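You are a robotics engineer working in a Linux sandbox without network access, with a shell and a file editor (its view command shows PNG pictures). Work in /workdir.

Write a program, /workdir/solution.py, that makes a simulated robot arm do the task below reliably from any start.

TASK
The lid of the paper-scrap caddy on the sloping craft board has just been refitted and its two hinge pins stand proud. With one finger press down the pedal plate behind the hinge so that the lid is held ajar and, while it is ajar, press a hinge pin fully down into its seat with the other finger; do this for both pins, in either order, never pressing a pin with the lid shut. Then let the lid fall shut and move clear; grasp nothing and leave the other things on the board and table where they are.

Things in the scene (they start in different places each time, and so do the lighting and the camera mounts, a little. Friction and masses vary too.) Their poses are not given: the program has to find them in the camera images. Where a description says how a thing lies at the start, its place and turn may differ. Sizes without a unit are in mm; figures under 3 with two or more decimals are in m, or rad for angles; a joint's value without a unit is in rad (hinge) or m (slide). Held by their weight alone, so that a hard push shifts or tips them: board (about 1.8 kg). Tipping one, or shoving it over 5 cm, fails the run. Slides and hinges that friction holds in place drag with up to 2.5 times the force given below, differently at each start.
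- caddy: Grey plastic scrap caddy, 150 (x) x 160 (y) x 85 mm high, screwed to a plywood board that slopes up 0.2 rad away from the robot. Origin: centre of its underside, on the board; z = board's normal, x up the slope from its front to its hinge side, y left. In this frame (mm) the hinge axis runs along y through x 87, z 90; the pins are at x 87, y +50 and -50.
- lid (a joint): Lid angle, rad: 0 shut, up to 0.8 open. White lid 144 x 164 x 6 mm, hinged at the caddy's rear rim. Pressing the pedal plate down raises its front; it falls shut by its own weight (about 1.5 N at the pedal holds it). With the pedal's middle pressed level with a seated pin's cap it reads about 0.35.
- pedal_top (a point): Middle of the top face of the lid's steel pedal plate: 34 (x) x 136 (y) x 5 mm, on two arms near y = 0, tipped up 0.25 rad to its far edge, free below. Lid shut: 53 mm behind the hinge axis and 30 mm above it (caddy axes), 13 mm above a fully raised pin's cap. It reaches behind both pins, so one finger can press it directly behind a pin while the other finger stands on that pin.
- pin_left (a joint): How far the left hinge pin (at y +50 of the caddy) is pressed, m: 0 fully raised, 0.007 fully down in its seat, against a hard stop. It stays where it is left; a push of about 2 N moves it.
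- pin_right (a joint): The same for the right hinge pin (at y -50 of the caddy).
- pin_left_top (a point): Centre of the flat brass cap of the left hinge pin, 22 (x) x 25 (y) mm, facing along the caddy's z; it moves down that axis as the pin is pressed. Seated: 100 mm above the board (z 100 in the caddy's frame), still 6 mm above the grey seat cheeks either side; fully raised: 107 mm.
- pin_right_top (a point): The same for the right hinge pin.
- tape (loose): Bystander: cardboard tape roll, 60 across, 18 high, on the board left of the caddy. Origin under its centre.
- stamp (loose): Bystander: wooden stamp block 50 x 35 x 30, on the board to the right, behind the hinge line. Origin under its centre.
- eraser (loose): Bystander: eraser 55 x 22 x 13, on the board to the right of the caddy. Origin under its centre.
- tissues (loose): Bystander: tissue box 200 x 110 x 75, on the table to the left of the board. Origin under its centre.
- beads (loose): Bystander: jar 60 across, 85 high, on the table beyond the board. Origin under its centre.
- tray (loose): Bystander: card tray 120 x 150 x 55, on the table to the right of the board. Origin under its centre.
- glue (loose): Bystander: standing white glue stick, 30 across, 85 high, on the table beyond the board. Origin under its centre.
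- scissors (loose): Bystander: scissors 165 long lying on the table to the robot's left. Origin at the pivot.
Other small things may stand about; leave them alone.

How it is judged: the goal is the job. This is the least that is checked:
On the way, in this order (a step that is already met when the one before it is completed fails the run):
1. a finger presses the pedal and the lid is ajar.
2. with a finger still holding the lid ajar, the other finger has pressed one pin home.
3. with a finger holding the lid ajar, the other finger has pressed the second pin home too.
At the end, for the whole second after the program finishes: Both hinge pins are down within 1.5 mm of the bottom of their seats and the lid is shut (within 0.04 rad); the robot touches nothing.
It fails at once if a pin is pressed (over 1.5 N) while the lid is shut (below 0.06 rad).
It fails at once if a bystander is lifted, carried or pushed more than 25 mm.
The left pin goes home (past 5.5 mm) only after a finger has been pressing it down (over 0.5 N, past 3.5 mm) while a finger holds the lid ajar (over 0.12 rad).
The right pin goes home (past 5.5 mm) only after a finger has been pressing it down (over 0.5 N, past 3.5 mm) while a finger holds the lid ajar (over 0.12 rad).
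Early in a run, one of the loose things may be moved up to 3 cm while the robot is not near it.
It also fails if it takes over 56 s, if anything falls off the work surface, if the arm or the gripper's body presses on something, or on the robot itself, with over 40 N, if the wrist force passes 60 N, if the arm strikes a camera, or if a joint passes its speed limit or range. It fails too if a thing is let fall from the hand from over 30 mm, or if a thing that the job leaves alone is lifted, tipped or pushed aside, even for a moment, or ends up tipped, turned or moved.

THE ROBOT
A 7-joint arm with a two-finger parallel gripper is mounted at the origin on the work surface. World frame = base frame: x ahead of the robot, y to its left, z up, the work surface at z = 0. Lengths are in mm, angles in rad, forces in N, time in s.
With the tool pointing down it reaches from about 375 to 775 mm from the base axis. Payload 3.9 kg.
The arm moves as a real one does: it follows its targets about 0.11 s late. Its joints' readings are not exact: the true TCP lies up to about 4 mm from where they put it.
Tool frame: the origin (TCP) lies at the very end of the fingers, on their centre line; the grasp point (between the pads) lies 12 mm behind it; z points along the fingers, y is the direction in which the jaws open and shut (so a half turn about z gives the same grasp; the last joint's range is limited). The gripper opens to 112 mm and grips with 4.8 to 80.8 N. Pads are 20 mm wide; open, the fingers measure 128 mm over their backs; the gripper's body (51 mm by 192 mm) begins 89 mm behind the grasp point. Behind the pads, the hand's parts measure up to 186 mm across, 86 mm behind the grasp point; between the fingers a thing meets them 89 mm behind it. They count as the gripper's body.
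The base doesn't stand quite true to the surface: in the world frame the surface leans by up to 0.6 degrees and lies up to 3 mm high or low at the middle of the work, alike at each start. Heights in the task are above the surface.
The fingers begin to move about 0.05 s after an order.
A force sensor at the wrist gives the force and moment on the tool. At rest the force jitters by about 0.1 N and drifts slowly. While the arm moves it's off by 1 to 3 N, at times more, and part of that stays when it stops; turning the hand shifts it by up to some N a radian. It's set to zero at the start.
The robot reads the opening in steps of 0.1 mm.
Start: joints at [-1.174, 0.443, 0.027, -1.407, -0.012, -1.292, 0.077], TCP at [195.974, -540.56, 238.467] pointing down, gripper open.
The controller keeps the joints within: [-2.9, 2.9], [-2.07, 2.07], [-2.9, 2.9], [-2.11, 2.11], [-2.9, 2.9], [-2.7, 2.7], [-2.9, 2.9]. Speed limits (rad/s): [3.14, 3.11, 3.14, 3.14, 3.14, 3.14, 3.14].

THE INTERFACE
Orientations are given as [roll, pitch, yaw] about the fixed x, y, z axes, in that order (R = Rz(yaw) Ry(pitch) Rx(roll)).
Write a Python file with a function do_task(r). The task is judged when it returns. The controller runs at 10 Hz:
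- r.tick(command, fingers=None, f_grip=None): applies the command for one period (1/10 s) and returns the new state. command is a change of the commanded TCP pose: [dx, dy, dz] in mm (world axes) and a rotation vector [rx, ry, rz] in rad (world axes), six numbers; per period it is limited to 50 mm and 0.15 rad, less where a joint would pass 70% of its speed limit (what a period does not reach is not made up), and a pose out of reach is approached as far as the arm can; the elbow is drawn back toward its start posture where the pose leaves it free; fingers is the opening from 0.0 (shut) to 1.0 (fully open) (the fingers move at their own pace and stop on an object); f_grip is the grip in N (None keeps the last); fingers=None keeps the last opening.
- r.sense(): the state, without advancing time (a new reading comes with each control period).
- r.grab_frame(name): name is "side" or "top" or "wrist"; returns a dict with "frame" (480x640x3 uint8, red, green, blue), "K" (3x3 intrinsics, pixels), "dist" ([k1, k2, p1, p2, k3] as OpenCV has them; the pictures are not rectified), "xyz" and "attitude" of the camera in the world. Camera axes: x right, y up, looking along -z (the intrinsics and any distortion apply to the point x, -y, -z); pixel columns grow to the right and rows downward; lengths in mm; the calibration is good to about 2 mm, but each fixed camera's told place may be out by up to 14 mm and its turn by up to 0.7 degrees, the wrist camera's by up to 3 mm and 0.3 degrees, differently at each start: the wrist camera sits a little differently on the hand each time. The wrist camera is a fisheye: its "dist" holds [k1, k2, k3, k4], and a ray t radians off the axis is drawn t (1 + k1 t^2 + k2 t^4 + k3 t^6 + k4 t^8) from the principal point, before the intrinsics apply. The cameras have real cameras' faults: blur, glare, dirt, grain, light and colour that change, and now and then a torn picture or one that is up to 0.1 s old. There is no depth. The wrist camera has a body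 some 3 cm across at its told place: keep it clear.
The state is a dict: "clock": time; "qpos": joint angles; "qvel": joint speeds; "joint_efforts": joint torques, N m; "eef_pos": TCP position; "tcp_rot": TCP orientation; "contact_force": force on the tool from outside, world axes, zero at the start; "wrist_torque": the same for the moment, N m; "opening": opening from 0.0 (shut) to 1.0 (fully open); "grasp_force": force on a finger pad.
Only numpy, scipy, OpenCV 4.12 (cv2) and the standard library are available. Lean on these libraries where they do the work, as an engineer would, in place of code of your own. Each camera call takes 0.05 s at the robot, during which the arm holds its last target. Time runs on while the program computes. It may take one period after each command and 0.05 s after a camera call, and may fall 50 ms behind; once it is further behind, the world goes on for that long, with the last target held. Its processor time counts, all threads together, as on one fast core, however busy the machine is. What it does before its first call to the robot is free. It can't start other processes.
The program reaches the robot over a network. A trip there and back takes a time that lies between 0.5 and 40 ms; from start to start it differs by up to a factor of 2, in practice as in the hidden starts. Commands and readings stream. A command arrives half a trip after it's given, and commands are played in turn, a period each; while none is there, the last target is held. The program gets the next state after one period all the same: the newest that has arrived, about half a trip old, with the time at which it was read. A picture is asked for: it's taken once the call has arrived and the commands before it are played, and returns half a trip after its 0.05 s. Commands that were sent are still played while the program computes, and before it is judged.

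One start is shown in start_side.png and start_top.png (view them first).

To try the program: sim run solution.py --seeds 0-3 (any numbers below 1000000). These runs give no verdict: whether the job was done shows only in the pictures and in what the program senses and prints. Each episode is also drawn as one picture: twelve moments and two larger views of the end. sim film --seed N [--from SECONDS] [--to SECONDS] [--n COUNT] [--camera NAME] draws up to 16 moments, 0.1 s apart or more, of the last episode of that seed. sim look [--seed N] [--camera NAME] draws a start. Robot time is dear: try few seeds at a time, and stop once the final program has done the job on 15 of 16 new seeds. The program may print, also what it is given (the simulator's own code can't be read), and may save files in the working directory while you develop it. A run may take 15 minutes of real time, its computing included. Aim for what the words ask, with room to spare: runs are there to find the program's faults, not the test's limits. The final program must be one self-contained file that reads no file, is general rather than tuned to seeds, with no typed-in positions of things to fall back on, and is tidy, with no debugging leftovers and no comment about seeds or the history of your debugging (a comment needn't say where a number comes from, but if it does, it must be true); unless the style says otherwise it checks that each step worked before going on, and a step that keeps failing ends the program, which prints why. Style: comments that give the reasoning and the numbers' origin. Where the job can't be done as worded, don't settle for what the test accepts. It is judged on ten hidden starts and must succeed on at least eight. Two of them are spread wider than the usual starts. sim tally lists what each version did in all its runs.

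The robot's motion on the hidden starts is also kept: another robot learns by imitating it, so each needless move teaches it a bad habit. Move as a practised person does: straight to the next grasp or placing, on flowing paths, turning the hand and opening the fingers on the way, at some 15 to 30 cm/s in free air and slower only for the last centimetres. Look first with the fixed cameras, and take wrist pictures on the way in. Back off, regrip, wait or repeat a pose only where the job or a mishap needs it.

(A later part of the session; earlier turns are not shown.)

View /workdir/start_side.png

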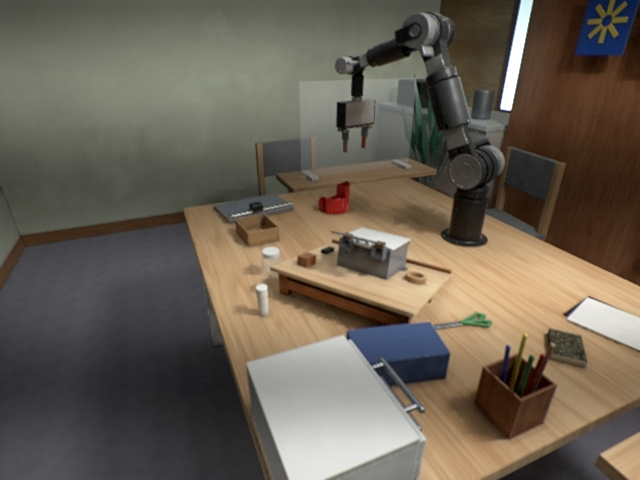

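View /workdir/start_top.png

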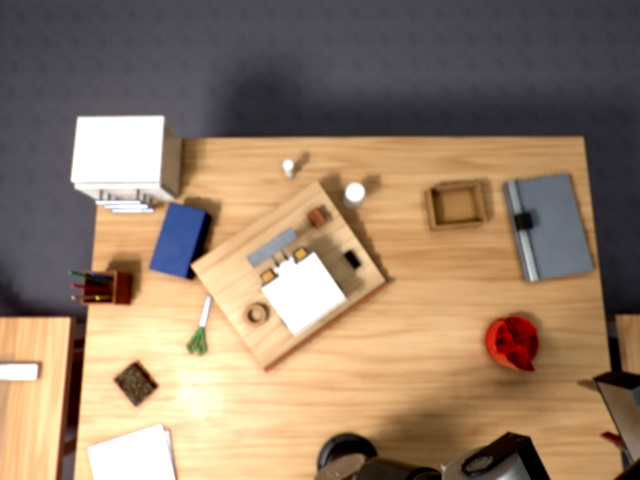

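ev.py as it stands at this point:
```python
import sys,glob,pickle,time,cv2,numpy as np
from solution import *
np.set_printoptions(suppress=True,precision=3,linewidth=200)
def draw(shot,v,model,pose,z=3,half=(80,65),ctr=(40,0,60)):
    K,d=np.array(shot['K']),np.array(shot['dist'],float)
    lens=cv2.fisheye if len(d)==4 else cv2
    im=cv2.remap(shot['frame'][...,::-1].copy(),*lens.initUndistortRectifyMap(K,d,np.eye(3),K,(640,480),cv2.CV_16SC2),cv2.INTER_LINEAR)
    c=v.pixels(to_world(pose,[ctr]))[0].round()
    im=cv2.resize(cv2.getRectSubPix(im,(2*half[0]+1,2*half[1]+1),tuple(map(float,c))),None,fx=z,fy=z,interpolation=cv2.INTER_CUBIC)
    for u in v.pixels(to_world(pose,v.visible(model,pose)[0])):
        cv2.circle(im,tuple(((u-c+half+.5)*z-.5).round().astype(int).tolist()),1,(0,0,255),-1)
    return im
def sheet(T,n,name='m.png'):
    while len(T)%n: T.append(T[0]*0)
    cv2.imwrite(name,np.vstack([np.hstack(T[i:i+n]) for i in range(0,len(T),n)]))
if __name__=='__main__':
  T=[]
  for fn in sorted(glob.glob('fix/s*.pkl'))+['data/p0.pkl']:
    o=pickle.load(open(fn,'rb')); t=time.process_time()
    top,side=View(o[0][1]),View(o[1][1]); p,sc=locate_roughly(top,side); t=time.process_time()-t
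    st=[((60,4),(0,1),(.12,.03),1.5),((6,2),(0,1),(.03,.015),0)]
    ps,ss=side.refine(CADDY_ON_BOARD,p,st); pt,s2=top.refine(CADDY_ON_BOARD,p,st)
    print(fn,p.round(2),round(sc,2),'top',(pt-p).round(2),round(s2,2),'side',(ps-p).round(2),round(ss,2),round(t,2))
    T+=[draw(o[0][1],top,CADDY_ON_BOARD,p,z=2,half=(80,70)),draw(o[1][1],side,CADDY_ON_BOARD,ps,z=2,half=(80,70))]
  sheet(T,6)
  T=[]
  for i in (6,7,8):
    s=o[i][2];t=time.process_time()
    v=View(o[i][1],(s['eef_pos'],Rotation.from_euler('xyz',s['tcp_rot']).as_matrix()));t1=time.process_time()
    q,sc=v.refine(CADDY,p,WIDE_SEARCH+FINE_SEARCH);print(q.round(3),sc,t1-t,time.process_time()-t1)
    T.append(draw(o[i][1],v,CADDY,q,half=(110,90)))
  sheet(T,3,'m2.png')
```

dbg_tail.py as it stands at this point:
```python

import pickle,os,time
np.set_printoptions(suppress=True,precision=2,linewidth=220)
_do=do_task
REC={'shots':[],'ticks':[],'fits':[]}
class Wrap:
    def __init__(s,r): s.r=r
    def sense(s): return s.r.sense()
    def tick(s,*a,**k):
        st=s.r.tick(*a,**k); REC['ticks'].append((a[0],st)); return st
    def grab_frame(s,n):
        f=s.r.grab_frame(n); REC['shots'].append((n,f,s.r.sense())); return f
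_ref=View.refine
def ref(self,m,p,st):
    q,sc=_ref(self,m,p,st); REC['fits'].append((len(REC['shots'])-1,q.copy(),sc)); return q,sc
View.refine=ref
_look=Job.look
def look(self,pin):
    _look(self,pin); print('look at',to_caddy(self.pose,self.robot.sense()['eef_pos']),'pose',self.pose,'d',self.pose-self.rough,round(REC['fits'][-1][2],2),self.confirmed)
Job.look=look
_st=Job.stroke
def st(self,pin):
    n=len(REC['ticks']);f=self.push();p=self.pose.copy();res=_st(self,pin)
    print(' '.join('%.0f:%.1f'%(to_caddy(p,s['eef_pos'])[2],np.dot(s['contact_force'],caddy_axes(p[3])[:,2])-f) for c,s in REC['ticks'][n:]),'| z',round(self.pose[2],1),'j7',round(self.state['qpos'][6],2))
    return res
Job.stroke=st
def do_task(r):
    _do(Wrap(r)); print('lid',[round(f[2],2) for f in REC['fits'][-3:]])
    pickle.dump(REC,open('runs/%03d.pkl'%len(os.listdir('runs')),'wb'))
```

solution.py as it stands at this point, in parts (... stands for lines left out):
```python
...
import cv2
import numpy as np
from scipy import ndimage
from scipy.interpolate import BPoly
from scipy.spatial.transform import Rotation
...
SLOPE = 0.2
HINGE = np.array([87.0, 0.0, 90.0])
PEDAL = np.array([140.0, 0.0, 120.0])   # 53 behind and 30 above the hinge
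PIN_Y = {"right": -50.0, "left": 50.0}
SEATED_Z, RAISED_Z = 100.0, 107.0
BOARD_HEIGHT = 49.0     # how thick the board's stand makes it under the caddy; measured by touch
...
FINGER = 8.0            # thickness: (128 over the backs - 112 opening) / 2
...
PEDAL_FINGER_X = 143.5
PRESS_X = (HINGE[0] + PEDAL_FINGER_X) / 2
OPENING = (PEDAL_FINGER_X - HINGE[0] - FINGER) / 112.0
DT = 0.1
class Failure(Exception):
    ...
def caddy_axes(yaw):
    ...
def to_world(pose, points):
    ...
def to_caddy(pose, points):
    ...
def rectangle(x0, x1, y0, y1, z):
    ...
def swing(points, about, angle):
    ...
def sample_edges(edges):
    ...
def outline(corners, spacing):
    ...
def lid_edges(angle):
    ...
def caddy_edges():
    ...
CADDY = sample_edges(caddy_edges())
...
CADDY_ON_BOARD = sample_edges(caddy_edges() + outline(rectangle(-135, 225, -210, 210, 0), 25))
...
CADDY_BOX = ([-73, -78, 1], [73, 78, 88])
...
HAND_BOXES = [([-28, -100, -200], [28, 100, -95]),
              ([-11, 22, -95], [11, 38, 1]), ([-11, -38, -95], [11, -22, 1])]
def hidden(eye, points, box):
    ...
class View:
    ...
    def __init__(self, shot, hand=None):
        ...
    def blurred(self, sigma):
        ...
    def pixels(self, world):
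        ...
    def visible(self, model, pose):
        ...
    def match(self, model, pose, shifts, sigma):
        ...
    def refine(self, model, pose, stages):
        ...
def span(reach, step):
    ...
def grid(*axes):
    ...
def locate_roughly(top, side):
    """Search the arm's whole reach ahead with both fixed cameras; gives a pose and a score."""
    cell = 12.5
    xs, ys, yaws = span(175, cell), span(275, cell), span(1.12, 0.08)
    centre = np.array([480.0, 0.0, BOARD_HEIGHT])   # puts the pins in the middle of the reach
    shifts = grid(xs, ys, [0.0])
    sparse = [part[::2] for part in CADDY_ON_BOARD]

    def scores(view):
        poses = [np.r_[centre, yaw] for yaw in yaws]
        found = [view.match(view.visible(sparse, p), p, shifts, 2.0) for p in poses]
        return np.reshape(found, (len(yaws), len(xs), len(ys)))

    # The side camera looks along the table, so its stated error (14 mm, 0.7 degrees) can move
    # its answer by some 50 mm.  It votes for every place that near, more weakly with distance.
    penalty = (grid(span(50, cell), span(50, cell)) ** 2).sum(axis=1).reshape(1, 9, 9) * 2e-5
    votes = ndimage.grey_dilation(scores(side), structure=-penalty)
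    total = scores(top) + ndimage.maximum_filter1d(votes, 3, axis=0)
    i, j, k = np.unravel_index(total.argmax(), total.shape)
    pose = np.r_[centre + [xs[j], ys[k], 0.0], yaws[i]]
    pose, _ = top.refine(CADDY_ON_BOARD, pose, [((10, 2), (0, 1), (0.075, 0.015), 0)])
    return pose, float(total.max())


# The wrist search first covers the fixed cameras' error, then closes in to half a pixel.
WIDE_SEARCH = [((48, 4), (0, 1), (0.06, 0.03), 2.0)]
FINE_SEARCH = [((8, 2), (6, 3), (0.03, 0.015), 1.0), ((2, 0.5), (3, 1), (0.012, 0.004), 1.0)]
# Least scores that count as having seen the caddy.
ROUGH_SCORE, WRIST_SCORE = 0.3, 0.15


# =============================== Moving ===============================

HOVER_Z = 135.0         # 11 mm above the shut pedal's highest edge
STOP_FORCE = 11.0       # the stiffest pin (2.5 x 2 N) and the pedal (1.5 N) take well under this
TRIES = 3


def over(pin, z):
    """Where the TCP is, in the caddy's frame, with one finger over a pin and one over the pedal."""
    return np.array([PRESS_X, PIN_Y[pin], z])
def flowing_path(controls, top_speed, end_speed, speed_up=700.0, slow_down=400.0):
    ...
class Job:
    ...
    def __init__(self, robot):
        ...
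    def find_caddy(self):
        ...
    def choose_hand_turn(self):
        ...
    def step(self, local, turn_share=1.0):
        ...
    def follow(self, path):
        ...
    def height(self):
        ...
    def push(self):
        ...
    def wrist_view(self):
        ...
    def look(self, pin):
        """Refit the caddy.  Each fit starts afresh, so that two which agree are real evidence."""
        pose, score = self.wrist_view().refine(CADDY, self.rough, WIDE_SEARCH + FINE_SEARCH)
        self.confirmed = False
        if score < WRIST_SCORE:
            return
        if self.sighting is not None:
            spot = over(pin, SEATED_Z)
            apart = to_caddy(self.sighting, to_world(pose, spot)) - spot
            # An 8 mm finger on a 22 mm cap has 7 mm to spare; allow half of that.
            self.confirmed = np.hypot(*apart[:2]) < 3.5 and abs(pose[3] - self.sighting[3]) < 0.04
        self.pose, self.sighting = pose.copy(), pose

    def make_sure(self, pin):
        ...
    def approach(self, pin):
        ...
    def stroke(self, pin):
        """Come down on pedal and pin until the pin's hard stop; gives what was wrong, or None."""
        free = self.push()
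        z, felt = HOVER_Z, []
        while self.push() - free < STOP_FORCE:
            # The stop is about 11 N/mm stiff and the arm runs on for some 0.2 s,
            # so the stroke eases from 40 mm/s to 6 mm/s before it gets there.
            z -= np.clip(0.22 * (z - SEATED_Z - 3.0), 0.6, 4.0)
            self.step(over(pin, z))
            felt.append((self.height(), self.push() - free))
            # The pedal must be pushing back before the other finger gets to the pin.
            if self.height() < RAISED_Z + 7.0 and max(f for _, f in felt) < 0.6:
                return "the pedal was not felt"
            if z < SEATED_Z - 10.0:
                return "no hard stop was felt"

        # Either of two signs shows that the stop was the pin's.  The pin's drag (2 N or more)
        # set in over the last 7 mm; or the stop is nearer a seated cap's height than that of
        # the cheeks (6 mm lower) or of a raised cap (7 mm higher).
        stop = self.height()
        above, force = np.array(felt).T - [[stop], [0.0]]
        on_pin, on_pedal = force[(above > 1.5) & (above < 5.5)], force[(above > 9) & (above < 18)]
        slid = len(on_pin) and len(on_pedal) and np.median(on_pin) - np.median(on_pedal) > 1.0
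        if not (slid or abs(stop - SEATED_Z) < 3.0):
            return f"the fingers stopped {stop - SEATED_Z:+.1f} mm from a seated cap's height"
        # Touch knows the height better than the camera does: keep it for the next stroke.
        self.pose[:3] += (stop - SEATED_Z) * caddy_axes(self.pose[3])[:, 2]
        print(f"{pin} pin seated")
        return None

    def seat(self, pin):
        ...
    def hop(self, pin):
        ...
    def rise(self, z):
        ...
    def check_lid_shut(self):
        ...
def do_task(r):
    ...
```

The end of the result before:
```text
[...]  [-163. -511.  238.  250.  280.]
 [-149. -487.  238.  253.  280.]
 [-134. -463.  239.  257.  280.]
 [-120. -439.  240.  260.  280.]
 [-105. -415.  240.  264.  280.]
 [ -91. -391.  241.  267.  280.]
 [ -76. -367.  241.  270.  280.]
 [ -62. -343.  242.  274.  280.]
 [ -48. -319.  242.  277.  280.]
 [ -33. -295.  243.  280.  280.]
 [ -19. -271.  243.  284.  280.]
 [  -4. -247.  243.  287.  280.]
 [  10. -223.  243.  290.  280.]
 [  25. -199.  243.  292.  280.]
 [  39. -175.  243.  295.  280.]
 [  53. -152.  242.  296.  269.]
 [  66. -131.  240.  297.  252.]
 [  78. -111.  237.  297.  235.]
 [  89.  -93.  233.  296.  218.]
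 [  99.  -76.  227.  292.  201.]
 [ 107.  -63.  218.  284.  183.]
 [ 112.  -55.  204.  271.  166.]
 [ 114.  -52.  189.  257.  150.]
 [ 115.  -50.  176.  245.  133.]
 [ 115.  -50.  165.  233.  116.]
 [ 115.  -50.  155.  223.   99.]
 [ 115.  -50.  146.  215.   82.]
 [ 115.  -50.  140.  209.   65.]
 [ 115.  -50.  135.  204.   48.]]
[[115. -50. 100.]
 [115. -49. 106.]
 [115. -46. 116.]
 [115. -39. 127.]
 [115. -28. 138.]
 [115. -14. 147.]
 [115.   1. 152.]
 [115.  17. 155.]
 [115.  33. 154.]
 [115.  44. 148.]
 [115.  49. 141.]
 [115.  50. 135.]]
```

```bash
cd /workdir; sim run dbg.py --seeds 4,9,11,18 || sim run dbg.py --seeds 9-11
```

```text
seed 4: ran (11.0 s, 0.17 s of it while the program computed)
  peaks (forces smoothed over 0.04 s; joint_speed as a share of its limit): {'wrist_N': 18.57, 'joint_speed': 0.45}
  printed:
    look at [110.36 -62.98 222.42] pose [427.04 -20.38  45.    -0.57] d [ 6.95 -2.8  -4.    0.02] 0.39 False
    look at [114.23 -48.71 173.87] pose [427.42 -20.36  46.    -0.58] d [ 7.34 -2.78 -3.    0.01] 0.41 True
    right pin seated
    136:-0.7 132:-0.0 128:-0.1 124:0.4 121:2.6 117:2.0 114:1.8 112:1.8 110:2.1 109:6.7 108:6.9 107:6.8 106:6.8 105:6.8 104:7.1 104:6.9 103:7.0 103:16.5 | z 48.7 j7 2.15
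    left pin seated
    138:-0.4 134:0.5 129:0.5 125:0.5 121:2.8 117:3.2 114:3.0 112:2.5 110:2.8 108:2.9 107:2.8 107:5.5 106:6.5 105:6.5 105:6.4 104:6.4 104:6.6 103:6.4 102:6.5 102:6.5 101:6.6 101:12.1 | z 49.3 j7 2.33
    both pins are seated and the lid is shut
    lid [0.52, 0.34, 0.27]
seed 9: ran (12.03 s, 0.18 s of it while the program computed)
  peaks (forces smoothed over 0.04 s; joint_speed as a share of its limit): {'wrist_N': 15.5, 'joint_speed': 0.27}
  printed:
    look at [125.89 -53.34 211.5 ] pose [517.76 -61.74  48.    -0.14] d [-16.16  -0.76  -1.    -0.02] 0.41 False
    look at [120.49 -48.44 170.11] pose [518.12 -61.9   49.    -0.14] d [-15.81  -0.93   0.    -0.01] 0.39 True
    right pin seated
    136:-0.5 132:0.4 128:0.1 124:0.2 120:1.7 117:1.6 114:1.6 112:1.6 110:1.8 108:1.7 107:1.6 107:1.5 106:4.2 105:4.1 105:4.1 104:4.0 103:4.0 103:4.0 102:3.8 101:4.0 101:4.0 100:3.8 100:10.3 100:13.9 | z 48.7 j7 1.58
    left pin seated
    140:-0.2 133:0.1 129:0.2 124:0.4 121:1.3 117:0.6 114:1.5 112:1.3 110:1.3 109:1.5 107:1.3 107:1.1 106:3.3 106:3.1 105:3.4 104:3.1 104:3.1 103:3.0 102:3.3 102:3.4 101:3.1 101:8.9 101:12.4 | z 49.2 j7 1.77
    both pins are seated and the lid is shut
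    lid [0.48, 0.33, 0.25]
seed 11: ran (11.92 s, 0.17 s of it while the program computed)
  peaks (forces smoothed over 0.04 s; joint_speed as a share of its limit): {'wrist_N': 15.24, 'joint_speed': 0.27}
  printed:
    look at [101.41 -60.82 217.78] pose [413.06 109.23  47.     0.07] d [10.06  3.23 -2.   -0.01] 0.4 False
    look at [113.57 -49.5  170.57] pose [412.93 108.61  48.     0.07] d [ 9.93  2.61 -1.   -0.01] 0.41 True
    right pin seated
    136:0.2 132:-0.2 128:-0.0 124:-0.0 120:1.6 117:2.0 114:2.0 112:1.5 110:1.7 108:1.6 107:6.1 106:5.5 105:5.4 105:5.5 104:5.5 103:5.5 103:5.4 102:5.5 102:5.4 101:5.5 101:14.1 | z 48.9 j7 1.77
    left pin seated
    140:-0.8 134:0.2 129:0.2 125:0.5 121:2.1 117:2.2 114:1.8 112:1.5 110:1.4 108:1.7 107:1.7 107:1.7 106:3.2 105:3.8 105:3.8 104:4.1 103:3.9 102:4.0 102:3.9 101:4.0 101:6.0 100:13.5 | z 49.3 j7 1.99
    both pins are seated and the lid is shut
    lid [0.52, 0.35, 0.25]
seed 18: ran (12.59 s, 0.44 s of it while the program computed)
  peaks (forces smoothed over 0.04 s; joint_speed as a share of its limit): {'wrist_N': 16.16, 'joint_speed': 0.37}
  printed:
    look at [115.17 -51.2  207.45] pose [494.33 123.41  50.    -0.42] d [-4.67 -3.59  1.   -0.02] 0.26 False
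    look at [116.11 -49.94 166.3 ] pose [494.19 123.38  50.    -0.41] d [-4.81 -3.62  1.   -0.01] 0.28 True
    right pin seated
    136:-0.3 132:0.8 128:0.2 124:0.6 120:3.1 117:2.0 114:2.4 112:2.5 110:2.1 108:2.5 107:2.2 106:2.4 105:5.8 105:5.8 104:5.6 103:5.8 103:6.0 102:5.9 102:5.8 101:5.8 100:5.5 100:5.8 99:10.5 99:14.2 | z 49.3 j7 2.3
    left pin seated
    137:0.3 133:1.3 130:0.9 125:1.2 121:3.1 118:3.2 114:2.8 112:2.5 110:3.0 109:2.7 107:2.7 107:2.7 106:7.8 106:7.6 105:7.5 105:7.7 104:7.6 103:7.9 103:7.7 102:7.7 102:7.7 101:7.9 101:14.3 | z 49.9 j7 2.42
    both pins are seated and the lid is shut
    lid [0.43, 0.3, 0.23]
seed 4 drawn, picture: /workdir/pics/film_18_4.png
seed 9 drawn, picture: /workdir/pics/film_18_9.png
seed 11 drawn, picture: /workdir/pics/film_18_11.png
seed 18 drawn, picture: /workdir/pics/film_18_18.png
4 run
```

View /workdir/pics/film_18_18.png

```bash
cd /workdir; cat > ev4.py <<'E'
from ev import *
T=[]
for fn in sys.argv[1:]:
    R=pickle.load(open(fn,'rb'));done=set()
    for i,q,sc in R['fits']:
        n,f,s=R['shots'][i]
        if n!='wrist' or i in done: continue
        done.add(i)
        v=View(f,(s['eef_pos'],Rotation.from_euler('xyz',s['tcp_rot']).as_matrix()))
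        T.append(draw(f,v,CADDY,q,z=2,half=(120,80),ctr=(40,-20,90)))
    P=np.array([s['eef_pos'] for c,s in R['ticks']]);t=np.array([s['clock'] for c,s in R['ticks']])
    print(fn,(np.linalg.norm(np.diff(P,axis=0),axis=1)/np.diff(t)).round().astype(int)); print(np.diff(t).round(2)[20:40])
sheet(T,3)
E
python3 ev4.py runs/00[0-3].pkl
```

View /workdir/m.png

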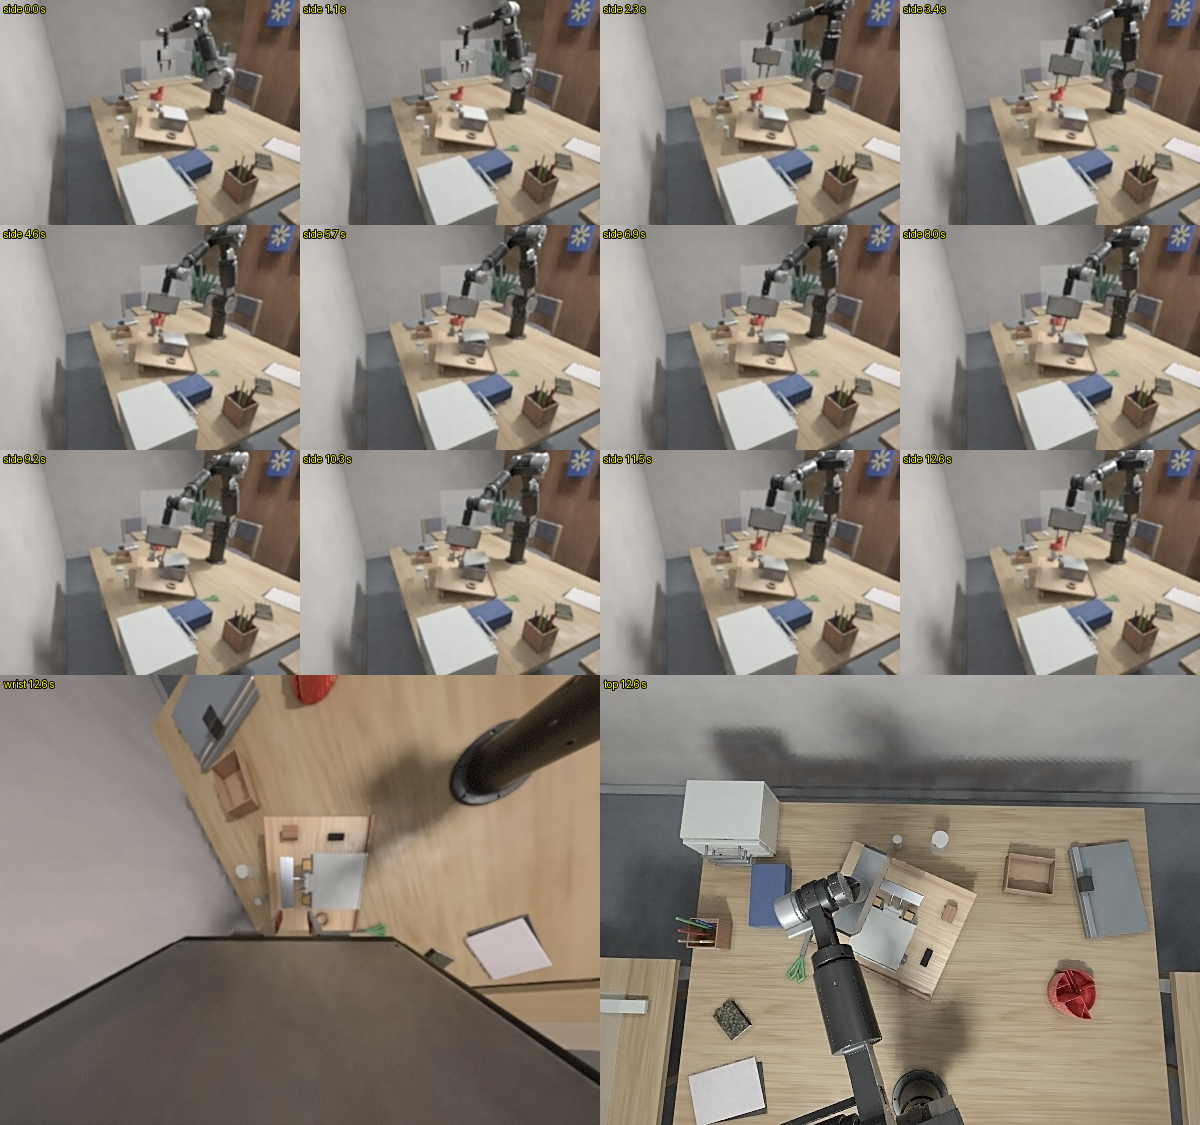

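```text
runs/000.pkl [ 34 119 183 245 276 280 279 278 274 262 283 286 278 278 277 269 253 235 219 199 181 129 150 159 101  77  92  76  54  42  39  40  37  36  31  23  17  13  10   9   8   7   9   9   8   1   0   9  40
  99 147 151 167 183 167 157 127 114  78  43  48  44  41  35  31  25  20  15  11   9   5   6   6   6   6   7   6   6   6   6   0   2  24  62 117 147 158 164 143 107  69]
[0.1  0.17 0.1  0.1  0.17 0.1  0.1  0.1  0.1  0.1  0.1  0.1  0.1  0.1  0.1  0.1  0.1  0.1  0.1  0.1 ]
runs/001.pkl [ 37 123 194 250 279 282 279 271 264 276 281 280 287 292 280 279 279 279 273 273 279 272 260 244 221 199 177 110  89 148  76  62  91  73  52  40  38  39  40  34  30  24  18  16  13  12   8   7   5
   6   6   6   6   6   6   6   6   1   1   3  23  77 144 160 167 190 166 163 140 104  72  39  42  46  42  35  33  25  19  14  11   9   6   3   5   6   6   6   6   6   6   6   4   0   1  12  56 117
 153 166 167 145 108  68]
[0.1  0.1  0.1  0.1  0.1  0.1  0.1  0.23 0.1  0.1  0.23 0.1  0.1  0.1  0.1  0.1  0.1  0.1  0.1  0.1 ]
runs/002.pkl [ 33 109 187 238 263 268 275 275 273 274 274 273 274 277 284 275 268 275 262 244 228 212 196 179 136 105 130  92  68  85  71  51  41  38  40  40  34  30  24  18  14  11   9   6   6   7   7   7   7
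   7   7   6   6   5   0   0   1  24  80 148 178 167 160 155 149 118 101  94  64  48  42  40  35  31  23  18  14  11   8   6   5   6   7   7   6   6   6   6   5   1   0   1   6  60 118 156 168 167
 145 109  68]
[0.1  0.1  0.1  0.1  0.17 0.1  0.1  0.17 0.1  0.1  0.1  0.1  0.1  0.1  0.1  0.1  0.1  0.1  0.1  0.1 ]
runs/003.pkl [ 34 118 186 240 271 274 268 261 267 275 273 273 273 273 274 273 273 276 284 280 266 252 242 226 210 194 177 129 143 157  95  68  85  72  52  41  39  40  39  35  30  23  19  17  14  10   8   6   6
   6   6   6   6   6   2   1   5  32  91 146 170 154 154 164 159 123 112  89  62  49  43  41  35  31  24  18  14  11   9   7   6   7   7   8   8   7   7   7   1   1   2  15  62 113 142 157 165 143
 106  67]
[0.1  0.1  0.1  0.1  0.1  0.1  0.1  0.17 0.1  0.1  0.18 0.1  0.1  0.1  0.1  0.1  0.1  0.1  0.1  0.1 ]
```

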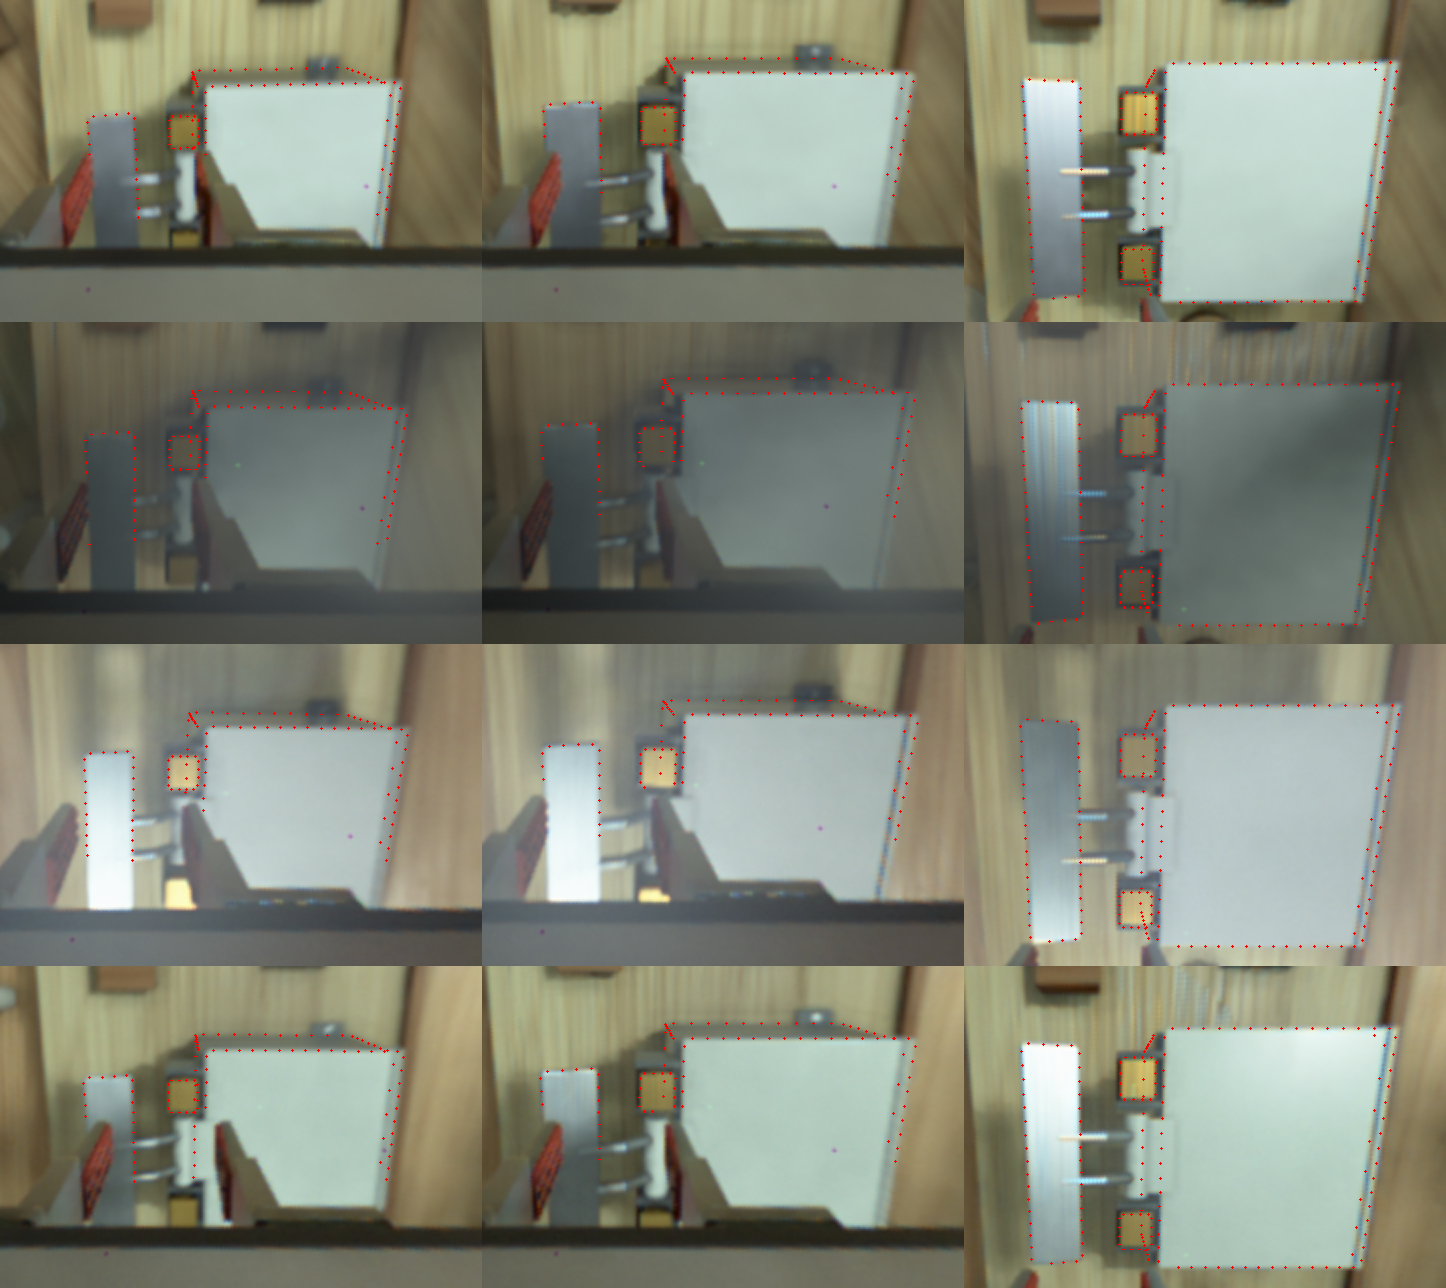

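```bash
cd /workdir; python3 - <<'E'
s=open('solution.py').read()
a=s.index("        free = self.push()\n"); b=s.index("        # Either of two signs")
s=s[:a]+'''        z, heights, forces = HOVER_Z, np.array([HOVER_Z]), np.array([self.push()])
        felt = np.zeros(1)
        while felt[-1] < STOP_FORCE:
            # The stop is about 11 N/mm stiff and the arm runs on for some 0.2 s,
            # so the stroke eases from 40 mm/s to 6 mm/s before it gets there.
            z -= np.clip(0.22 * (z - SEATED_Z - 3.0), 0.6, 4.0)
            self.step(over(pin, z))
            heights, forces = np.append(heights, self.height()), np.append(forces, self.push())
            # The sensor's zero wanders, so it is taken anew while the fingers are still free.
            felt = forces - np.median(forces[heights > PEDAL_TOUCH_Z + 4.0])
            # The pedal (about 1.5 N) must push back before the other finger gets to the pin.
            if heights[-1] < RAISED_Z + 7.0 and felt[heights < PEDAL_TOUCH_Z].max() < 0.6:
                return "the pedal was not felt"
            if z < SEATED_Z - 10.0:
                return "no hard stop was felt"

'''+s[b:]
s=s.replace('''        stop = self.height()
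        above, force = np.array(felt).T - [[stop], [0.0]]
        on_pin, on_pedal = force[(above > 1.5) & (above < 5.5)], force[(above > 9) & (above < 18)]
''','''        stop = heights[-1]
        above = heights - stop
        on_pin, on_pedal = felt[(above > 1.5) & (above < 5.5)], felt[(above > 9) & (above < 18)]
''')
s=s.replace("STOP_FORCE = 11.0 ","PEDAL_TOUCH_Z = 122.0   # the shut pedal's height under the far edge of the finger\nSTOP_FORCE = 11.0 ")
s=s.replace('''            return
        if self.sighting is not None:''','''            return
        # One picture judges distance poorly (worse if it is late, with the hand coming down),
        # so only the place across the board is taken from it; the board's height is known.
        normal = caddy_axes(pose[3])[:, 2]
        pose[:3] += normal * (BOARD_HEIGHT - pose[2]) / normal[2]
        if self.sighting is not None:''')
s=s.replace("        # Touch knows the height better than the camera does: keep it for the next stroke.\n","        # The stop gives the height exactly as this arm reads it: keep it for the next stroke.\n")
s=s.replace("WIDE_SEARCH = [((48, 4)","WIDE_SEARCH = [((56, 4)")
open('solution.py','w').write(s)
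E
cat > ev5.py <<'E'
from ev import *
rng=np.random.default_rng(0)
for fn in sys.argv[1:]:
    R=pickle.load(open(fn,'rb'));done=set()
    for i,q,sc in R['fits'][1:3]:
        n,f,s=R['shots'][i]
        v=View(f,(s['eef_pos'],Rotation.from_euler('xyz',s['tcp_rot']).as_matrix()))
        E=[];F=[];spot=over('right',100)
        for k in range(30):
            p=np.r_[q[:2]+rng.uniform(-45,45,2),49,q[3]+rng.uniform(-.06,.06)]
            g,s2=v.refine(CADDY,p,WIDE_SEARCH+FINE_SEARCH);E.append((np.hypot(*(to_caddy(q,to_world(g,spot))-spot)[:2]),s2))
            a=rng.uniform(0,6.3);p=np.r_[q[:2]+110*np.array([np.cos(a),np.sin(a)]),49,q[3]]
            F.append(v.refine(CADDY,p,WIDE_SEARCH+FINE_SEARCH)[1])
        E=np.array(E);print(fn,round(sc,2),'bad',E[E[:,0]>2.5].round(2).tolist(),'false scores',np.sort(F)[[15,-2,-1]])
E
python3 ev5.py runs/00[0-3].pkl
cat > ev6.py <<'E'
from ev import *
for fn in sorted(glob.glob('fix/s*.pkl')):
    o=pickle.load(open(fn,'rb')); top,side=View(o[0][1]),View(o[1][1]); p,sc=locate_roughly(top,side)
    w=lambda f:View({**f,'frame':np.full_like(f['frame'],255)})
    p1,s1=locate_roughly(w(o[0][1]),side);p2,s2=locate_roughly(top,w(o[1][1]))
    fl=lambda f:View({**f,'frame':f['frame'][::-1].copy()})
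    print(fn,round(sc,2),'side only',(p1-p).round(2),round(s1,2),'top only',(p2-p).round(2),round(s2,2),'false',round(locate_roughly(fl(o[0][1]),fl(o[1][1]))[1],2))
E
python3 ev6.py
```

```text
runs/000.pkl 0.39 bad [] false scores [0.118 0.178 0.178]
runs/000.pkl 0.41 bad [] false scores [0.15  0.182 0.184]
runs/001.pkl 0.26 bad [] false scores [0.082 0.146 0.149]
runs/001.pkl 0.28 bad [] false scores [0.109 0.142 0.143]
runs/002.pkl 0.41 bad [] false scores [0.094 0.177 0.178]
runs/002.pkl 0.39 bad [] false scores [0.108 0.181 0.181]
runs/003.pkl 0.4 bad [] false scores [0.131 0.206 0.207]
runs/003.pkl 0.41 bad [] false scores [0.154 0.187 0.188]
fix/s0.pkl 0.74 side only [-4.84  2.39  0.   -0.14] 0.35 top only [0. 0. 0. 0.] 0.39 false 0.28
fix/s1.pkl 0.73 side only [  6.65 -23.23  -0.    -0.17] 0.48 top only [0. 0. 0. 0.] 0.27 false 0.32
fix/s10.pkl 0.64 side only [-5.99  5.07  0.   -0.17] 0.29 top only [0. 0. 0. 0.] 0.35 false 0.28
fix/s11.pkl 0.55 side only [ 17.18 -25.78  -0.    -0.16] 0.42 top only [0. 0. 0. 0.] 0.15 false 0.33
fix/s13.pkl 0.74 side only [-30.68 -32.25  -0.    -0.16] 0.45 top only [0. 0. 0. 0.] 0.32 false 0.21
fix/s18.pkl 0.49 side only [-2.42  2.5   0.   -0.15] 0.34 top only [  95.7  -174.53   -0.     -0.02] 0.18 false 0.27
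fix/s20.pkl 0.8 side only [ 3.82 -1.99 -0.   -0.2 ] 0.52 top only [-0.69 -0.04  0.    0.01] 0.29 false 0.46
fix/s22.pkl 0.85 side only [-8.17 -4.95  0.   -0.17] 0.45 top only [0. 0. 0. 0.] 0.4 false 0.4
fix/s23.pkl 0.72 side only [-10.26 -23.8    0.    -0.09] 0.32 top only [0. 0. 0. 0.] 0.41 false 0.31
fix/s4.pkl 0.61 side only [199.04 259.14   0.     1.08] 0.28 top only [0. 0. 0. 0.] 0.36 false 0.29
fix/s5.pkl 0.62 side only [-0.07 -4.74 -0.   -0.11] 0.37 top only [0. 0. 0. 0.] 0.26 false 0.2
fix/s9.pkl 0.52 side only [11.19 28.52  0.   -0.11] 0.38 top only [0. 0. 0. 0.] 0.18 false 0.44
```

```bash
cd /workdir; python3 - <<'E'
s=open('solution.py').read()
a=s.index("    # The side camera looks along"); b=s.index("# The wrist search first")
s=s[:a]+'''    # The side camera looks along the table, so its stated error (14 mm, 0.7 degrees) can move
    # its answer by some 50 mm.  It votes for every pose that near, more weakly with distance.
    cells_away = grid(span(1, 1), span(4, 1), span(4, 1))
    penalty = (cells_away ** 2 @ [0.02, 0.003, 0.003]).reshape(3, 9, 9)
    total = scores(top) + ndimage.grey_dilation(scores(side), structure=-penalty)
    i, j, k = np.unravel_index(total.argmax(), total.shape)
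    pose = np.r_[centre + [xs[j], ys[k], 0.0], yaws[i]]

    # The top camera gives the better place, unless glare has left it next to nothing to see.
    polish = ((6, 2), (0, 1), (0.03, 0.015), 0)
    by_top, top_score = top.refine(CADDY_ON_BOARD, pose, [((12, 4), (0, 1), (0.06, 0.03), 1.0), polish])
    by_side, side_score = side.refine(CADDY_ON_BOARD, pose, [((55, 5), (0, 1), (0.09, 0.03), 1.0), polish])
    return by_top if top_score > 0.2 else by_side, max(top_score, side_score)


'''+s[b:]
open('solution.py','w').write(s)
E
python3 ev6.py; python3 ev.py | head -13
```

```text
fix/s0.pkl 0.63 side only [ 0.77 11.38  0.    0.03] 0.55 top only [0. 0. 0. 0.] 0.63 false 0.24
fix/s1.pkl 0.62 side only [ 13.47 -15.96   0.    -0.02] 0.62 top only [0. 0. 0. 0.] 0.47 false 0.39
fix/s10.pkl 0.56 side only [ 7.25 19.49 -0.    0.  ] 0.53 top only [0. 0. 0. 0.] 0.56 false 0.2
fix/s11.pkl 0.56 side only [ 30.  -15.5   0.    0. ] 0.56 top only [0. 0. 0. 0.] 0.27 false 0.37
fix/s13.pkl 0.58 side only [-20.78 -27.63   0.     0.02] 0.58 top only [0. 0. 0. 0.] 0.5 false 0.22
fix/s18.pkl 0.56 side only [ 5.96 12.93  0.    0.02] 0.56 top only [  95.7  -174.53   -0.     -0.02] 0.2 false 0.29
fix/s20.pkl 0.71 side only [13.95  2.63  0.    0.  ] 0.71 top only [-0.69 -0.04  0.    0.01] 0.45 false 0.45
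fix/s22.pkl 0.59 side only [-2.08 -6.5   0.   -0.02] 0.59 top only [0. 0. 0. 0.] 0.56 false 0.46
fix/s23.pkl 0.65 side only [ 2.05 -7.11  0.    0.03] 0.53 top only [-1.3  -0.27  0.   -0.  ] 0.65 false 0.37
fix/s4.pkl 0.62 side only [168.54 318.87   0.     1.18] 0.28 top only [0. 0. 0. 0.] 0.62 false 0.35
fix/s5.pkl 0.55 side only [ 6.55  6.94 -0.    0.  ] 0.55 top only [0. 0. 0. 0.] 0.45 false 0.28
fix/s9.pkl 0.54 side only [13.6  37.89 -0.    0.  ] 0.54 top only [0. 0. 0. 0.] 0.35 false 0.48
fix/s0.pkl [438.71   2.5   49.    -0.42] 0.63 top [0. 0. 0. 0.] 0.63 side [ 1.95 12.78  0.    0.03] 0.55 0.27
fix/s1.pkl [526.03 115.96  49.     0.1 ] 0.62 top [0. 0. 0. 0.] 0.47 side [ 11.73 -17.38   0.    -0.02] 0.62 0.19
fix/s10.pkl [552.72 -62.97  49.    -0.55] 0.56 top [0. 0. 0. 0.] 0.56 side [ 8. 20.  0.  0.] 0.54 0.18
fix/s11.pkl [403.   106.    49.     0.08] 0.56 top [0. 0. 0. 0.] 0.27 side [ 30. -16.   0.   0.] 0.56 0.17
fix/s13.pkl [526.  75.  49.   0.] 0.58 top [0. 0. 0. 0.] 0.5 side [-19.78 -24.63   0.     0.02] 0.58 0.16
fix/s18.pkl [499.  127.   49.   -0.4] 0.56 top [0. 0. 0. 0.] 0.26 side [ 5.96 13.43  0.    0.02] 0.56 0.28
fix/s20.pkl [440.88 -92.97  49.     0.12] 0.71 top [0. 0. 0. 0.] 0.45 side [14.  4.  0.  0.] 0.71 0.53
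fix/s22.pkl [415.58 -90.    49.     0.02] 0.59 top [0. 0. 0. 0.] 0.56 side [-2.22 -7.37  0.   -0.02] 0.59 0.48
fix/s23.pkl [458.    91.35  49.    -0.46] 0.65 top [0. 0. 0. 0.] 0.65 side [ 1.86 -7.13  0.    0.03] 0.53 0.48
fix/s4.pkl [420.08 -17.58  49.    -0.59] 0.62 top [0. 0. 0. 0.] 0.62 side [21.73  4.92  0.    0.03] 0.46 0.47
fix/s5.pkl [458.63 147.05  49.    -0.21] 0.55 top [0. 0. 0. 0.] 0.45 side [8. 6. 0. 0.] 0.54 0.36
fix/s9.pkl [533.92 -60.97  49.    -0.12] 0.54 top [0. 0. 0. 0.] 0.35 side [14. 38.  0.  0.] 0.54 0.43
data/p0.pkl [460.94 161.48  49.     0.11] 0.6 top [0. 0. 0. 0.] 0.59 side [ 7.74 -1.39  0.   -0.02] 0.6 0.42
```

```bash
cd /workdir; python3 - <<'E'
s=open('solution.py').read()
s=s.replace("""# Least scores that count as having seen the caddy.
ROUGH_SCORE, WRIST_SCORE = 0.3, 0.15""","""# Least scores that count as having seen the caddy: about two thirds of what it scores in
# poor pictures (0.54 with the fixed cameras, 0.26 with the wrist camera).
ROUGH_SCORE, WRIST_SCORE = 0.35, 0.17""")
s=s.replace("""        slid = len(on_pin) and len(on_pedal) and np.median(on_pin) - np.median(on_pedal) > 1.0
        if not (slid or abs(stop - SEATED_Z) < 3.0):
            return f"the fingers stopped {stop - SEATED_Z:+.1f} mm from a seated cap's height"
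""","""        drag = np.median(on_pin) - np.median(on_pedal) if len(on_pin) and len(on_pedal) else 0.0
        found = f"drag {drag:.1f} N, stop {stop - SEATED_Z:+.1f} mm from a seated cap's height"
        if drag < 1.0 and abs(stop - SEATED_Z) > 3.0:
            return f"the stop was not the pin's ({found})"
""")
s=s.replace('print(f"{pin} pin seated")','print(f"{pin} pin seated with the pedal held ({found})")')
open('solution.py','w').write(s)
t=s.replace("< 2.65:","< 0:")+open('dbg_tail.py').read().replace("f=s.r.grab_frame(n);","f=s.r.grab_frame(n)\n        if len(REC['shots'])==2: f['frame']=np.roll(f['frame'],12,axis=1)\n       ")
open('dbg.py','w').write(t)
E
sim run dbg.py --seeds 23
```

```text
seed 23: ran (12.34 s, 0.19 s of it while the program computed)
  peaks (forces smoothed over 0.04 s; joint_speed as a share of its limit): {'wrist_N': 18.43, 'joint_speed': 0.24}
  printed:
    look at [103.59 -64.74 214.84] pose [469.51  90.9   49.    -0.45] d [11.5  -0.46  0.    0.01] 0.37 False
    look at [129.7  -52.5  165.85] pose [455.11  99.    49.    -0.45] d [-2.9   7.65  0.    0.01] 0.41 False
    look at [116.74 -51.33 134.89] pose [454.46  99.09  49.    -0.45] d [-3.54  7.74  0.    0.01] 0.4 True
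    right pin seated with the pedal held (drag 2.4 N, stop +0.4 mm from a seated cap's height)
    135:0.1 133:0.2 129:-0.1 125:-0.2 121:1.3 117:1.9 114:1.3 112:1.7 110:1.8 108:1.6 107:1.3 106:4.3 105:4.0 105:4.1 104:4.1 104:4.4 103:4.3 103:4.1 102:4.0 101:4.0 101:3.7 100:10.6 100:15.5 | z 49.4 j7 -0.83
    left pin seated with the pedal held (drag 1.8 N, stop +0.7 mm from a seated cap's height)
    137:0.2 134:0.8 130:0.6 125:0.4 121:2.2 118:2.6 114:2.3 112:2.4 110:2.2 109:2.3 107:2.5 107:2.2 106:4.1 105:4.2 105:4.1 104:4.1 103:4.2 103:4.1 102:4.3 102:4.0 101:4.2 101:13.3 | z 50.1 j7 -0.7
    both pins are seated and the lid is shut
    lid [0.5, 0.39, 0.35]
seed 23 drawn, picture: /workdir/pics/film_19_23.png
1 run
```

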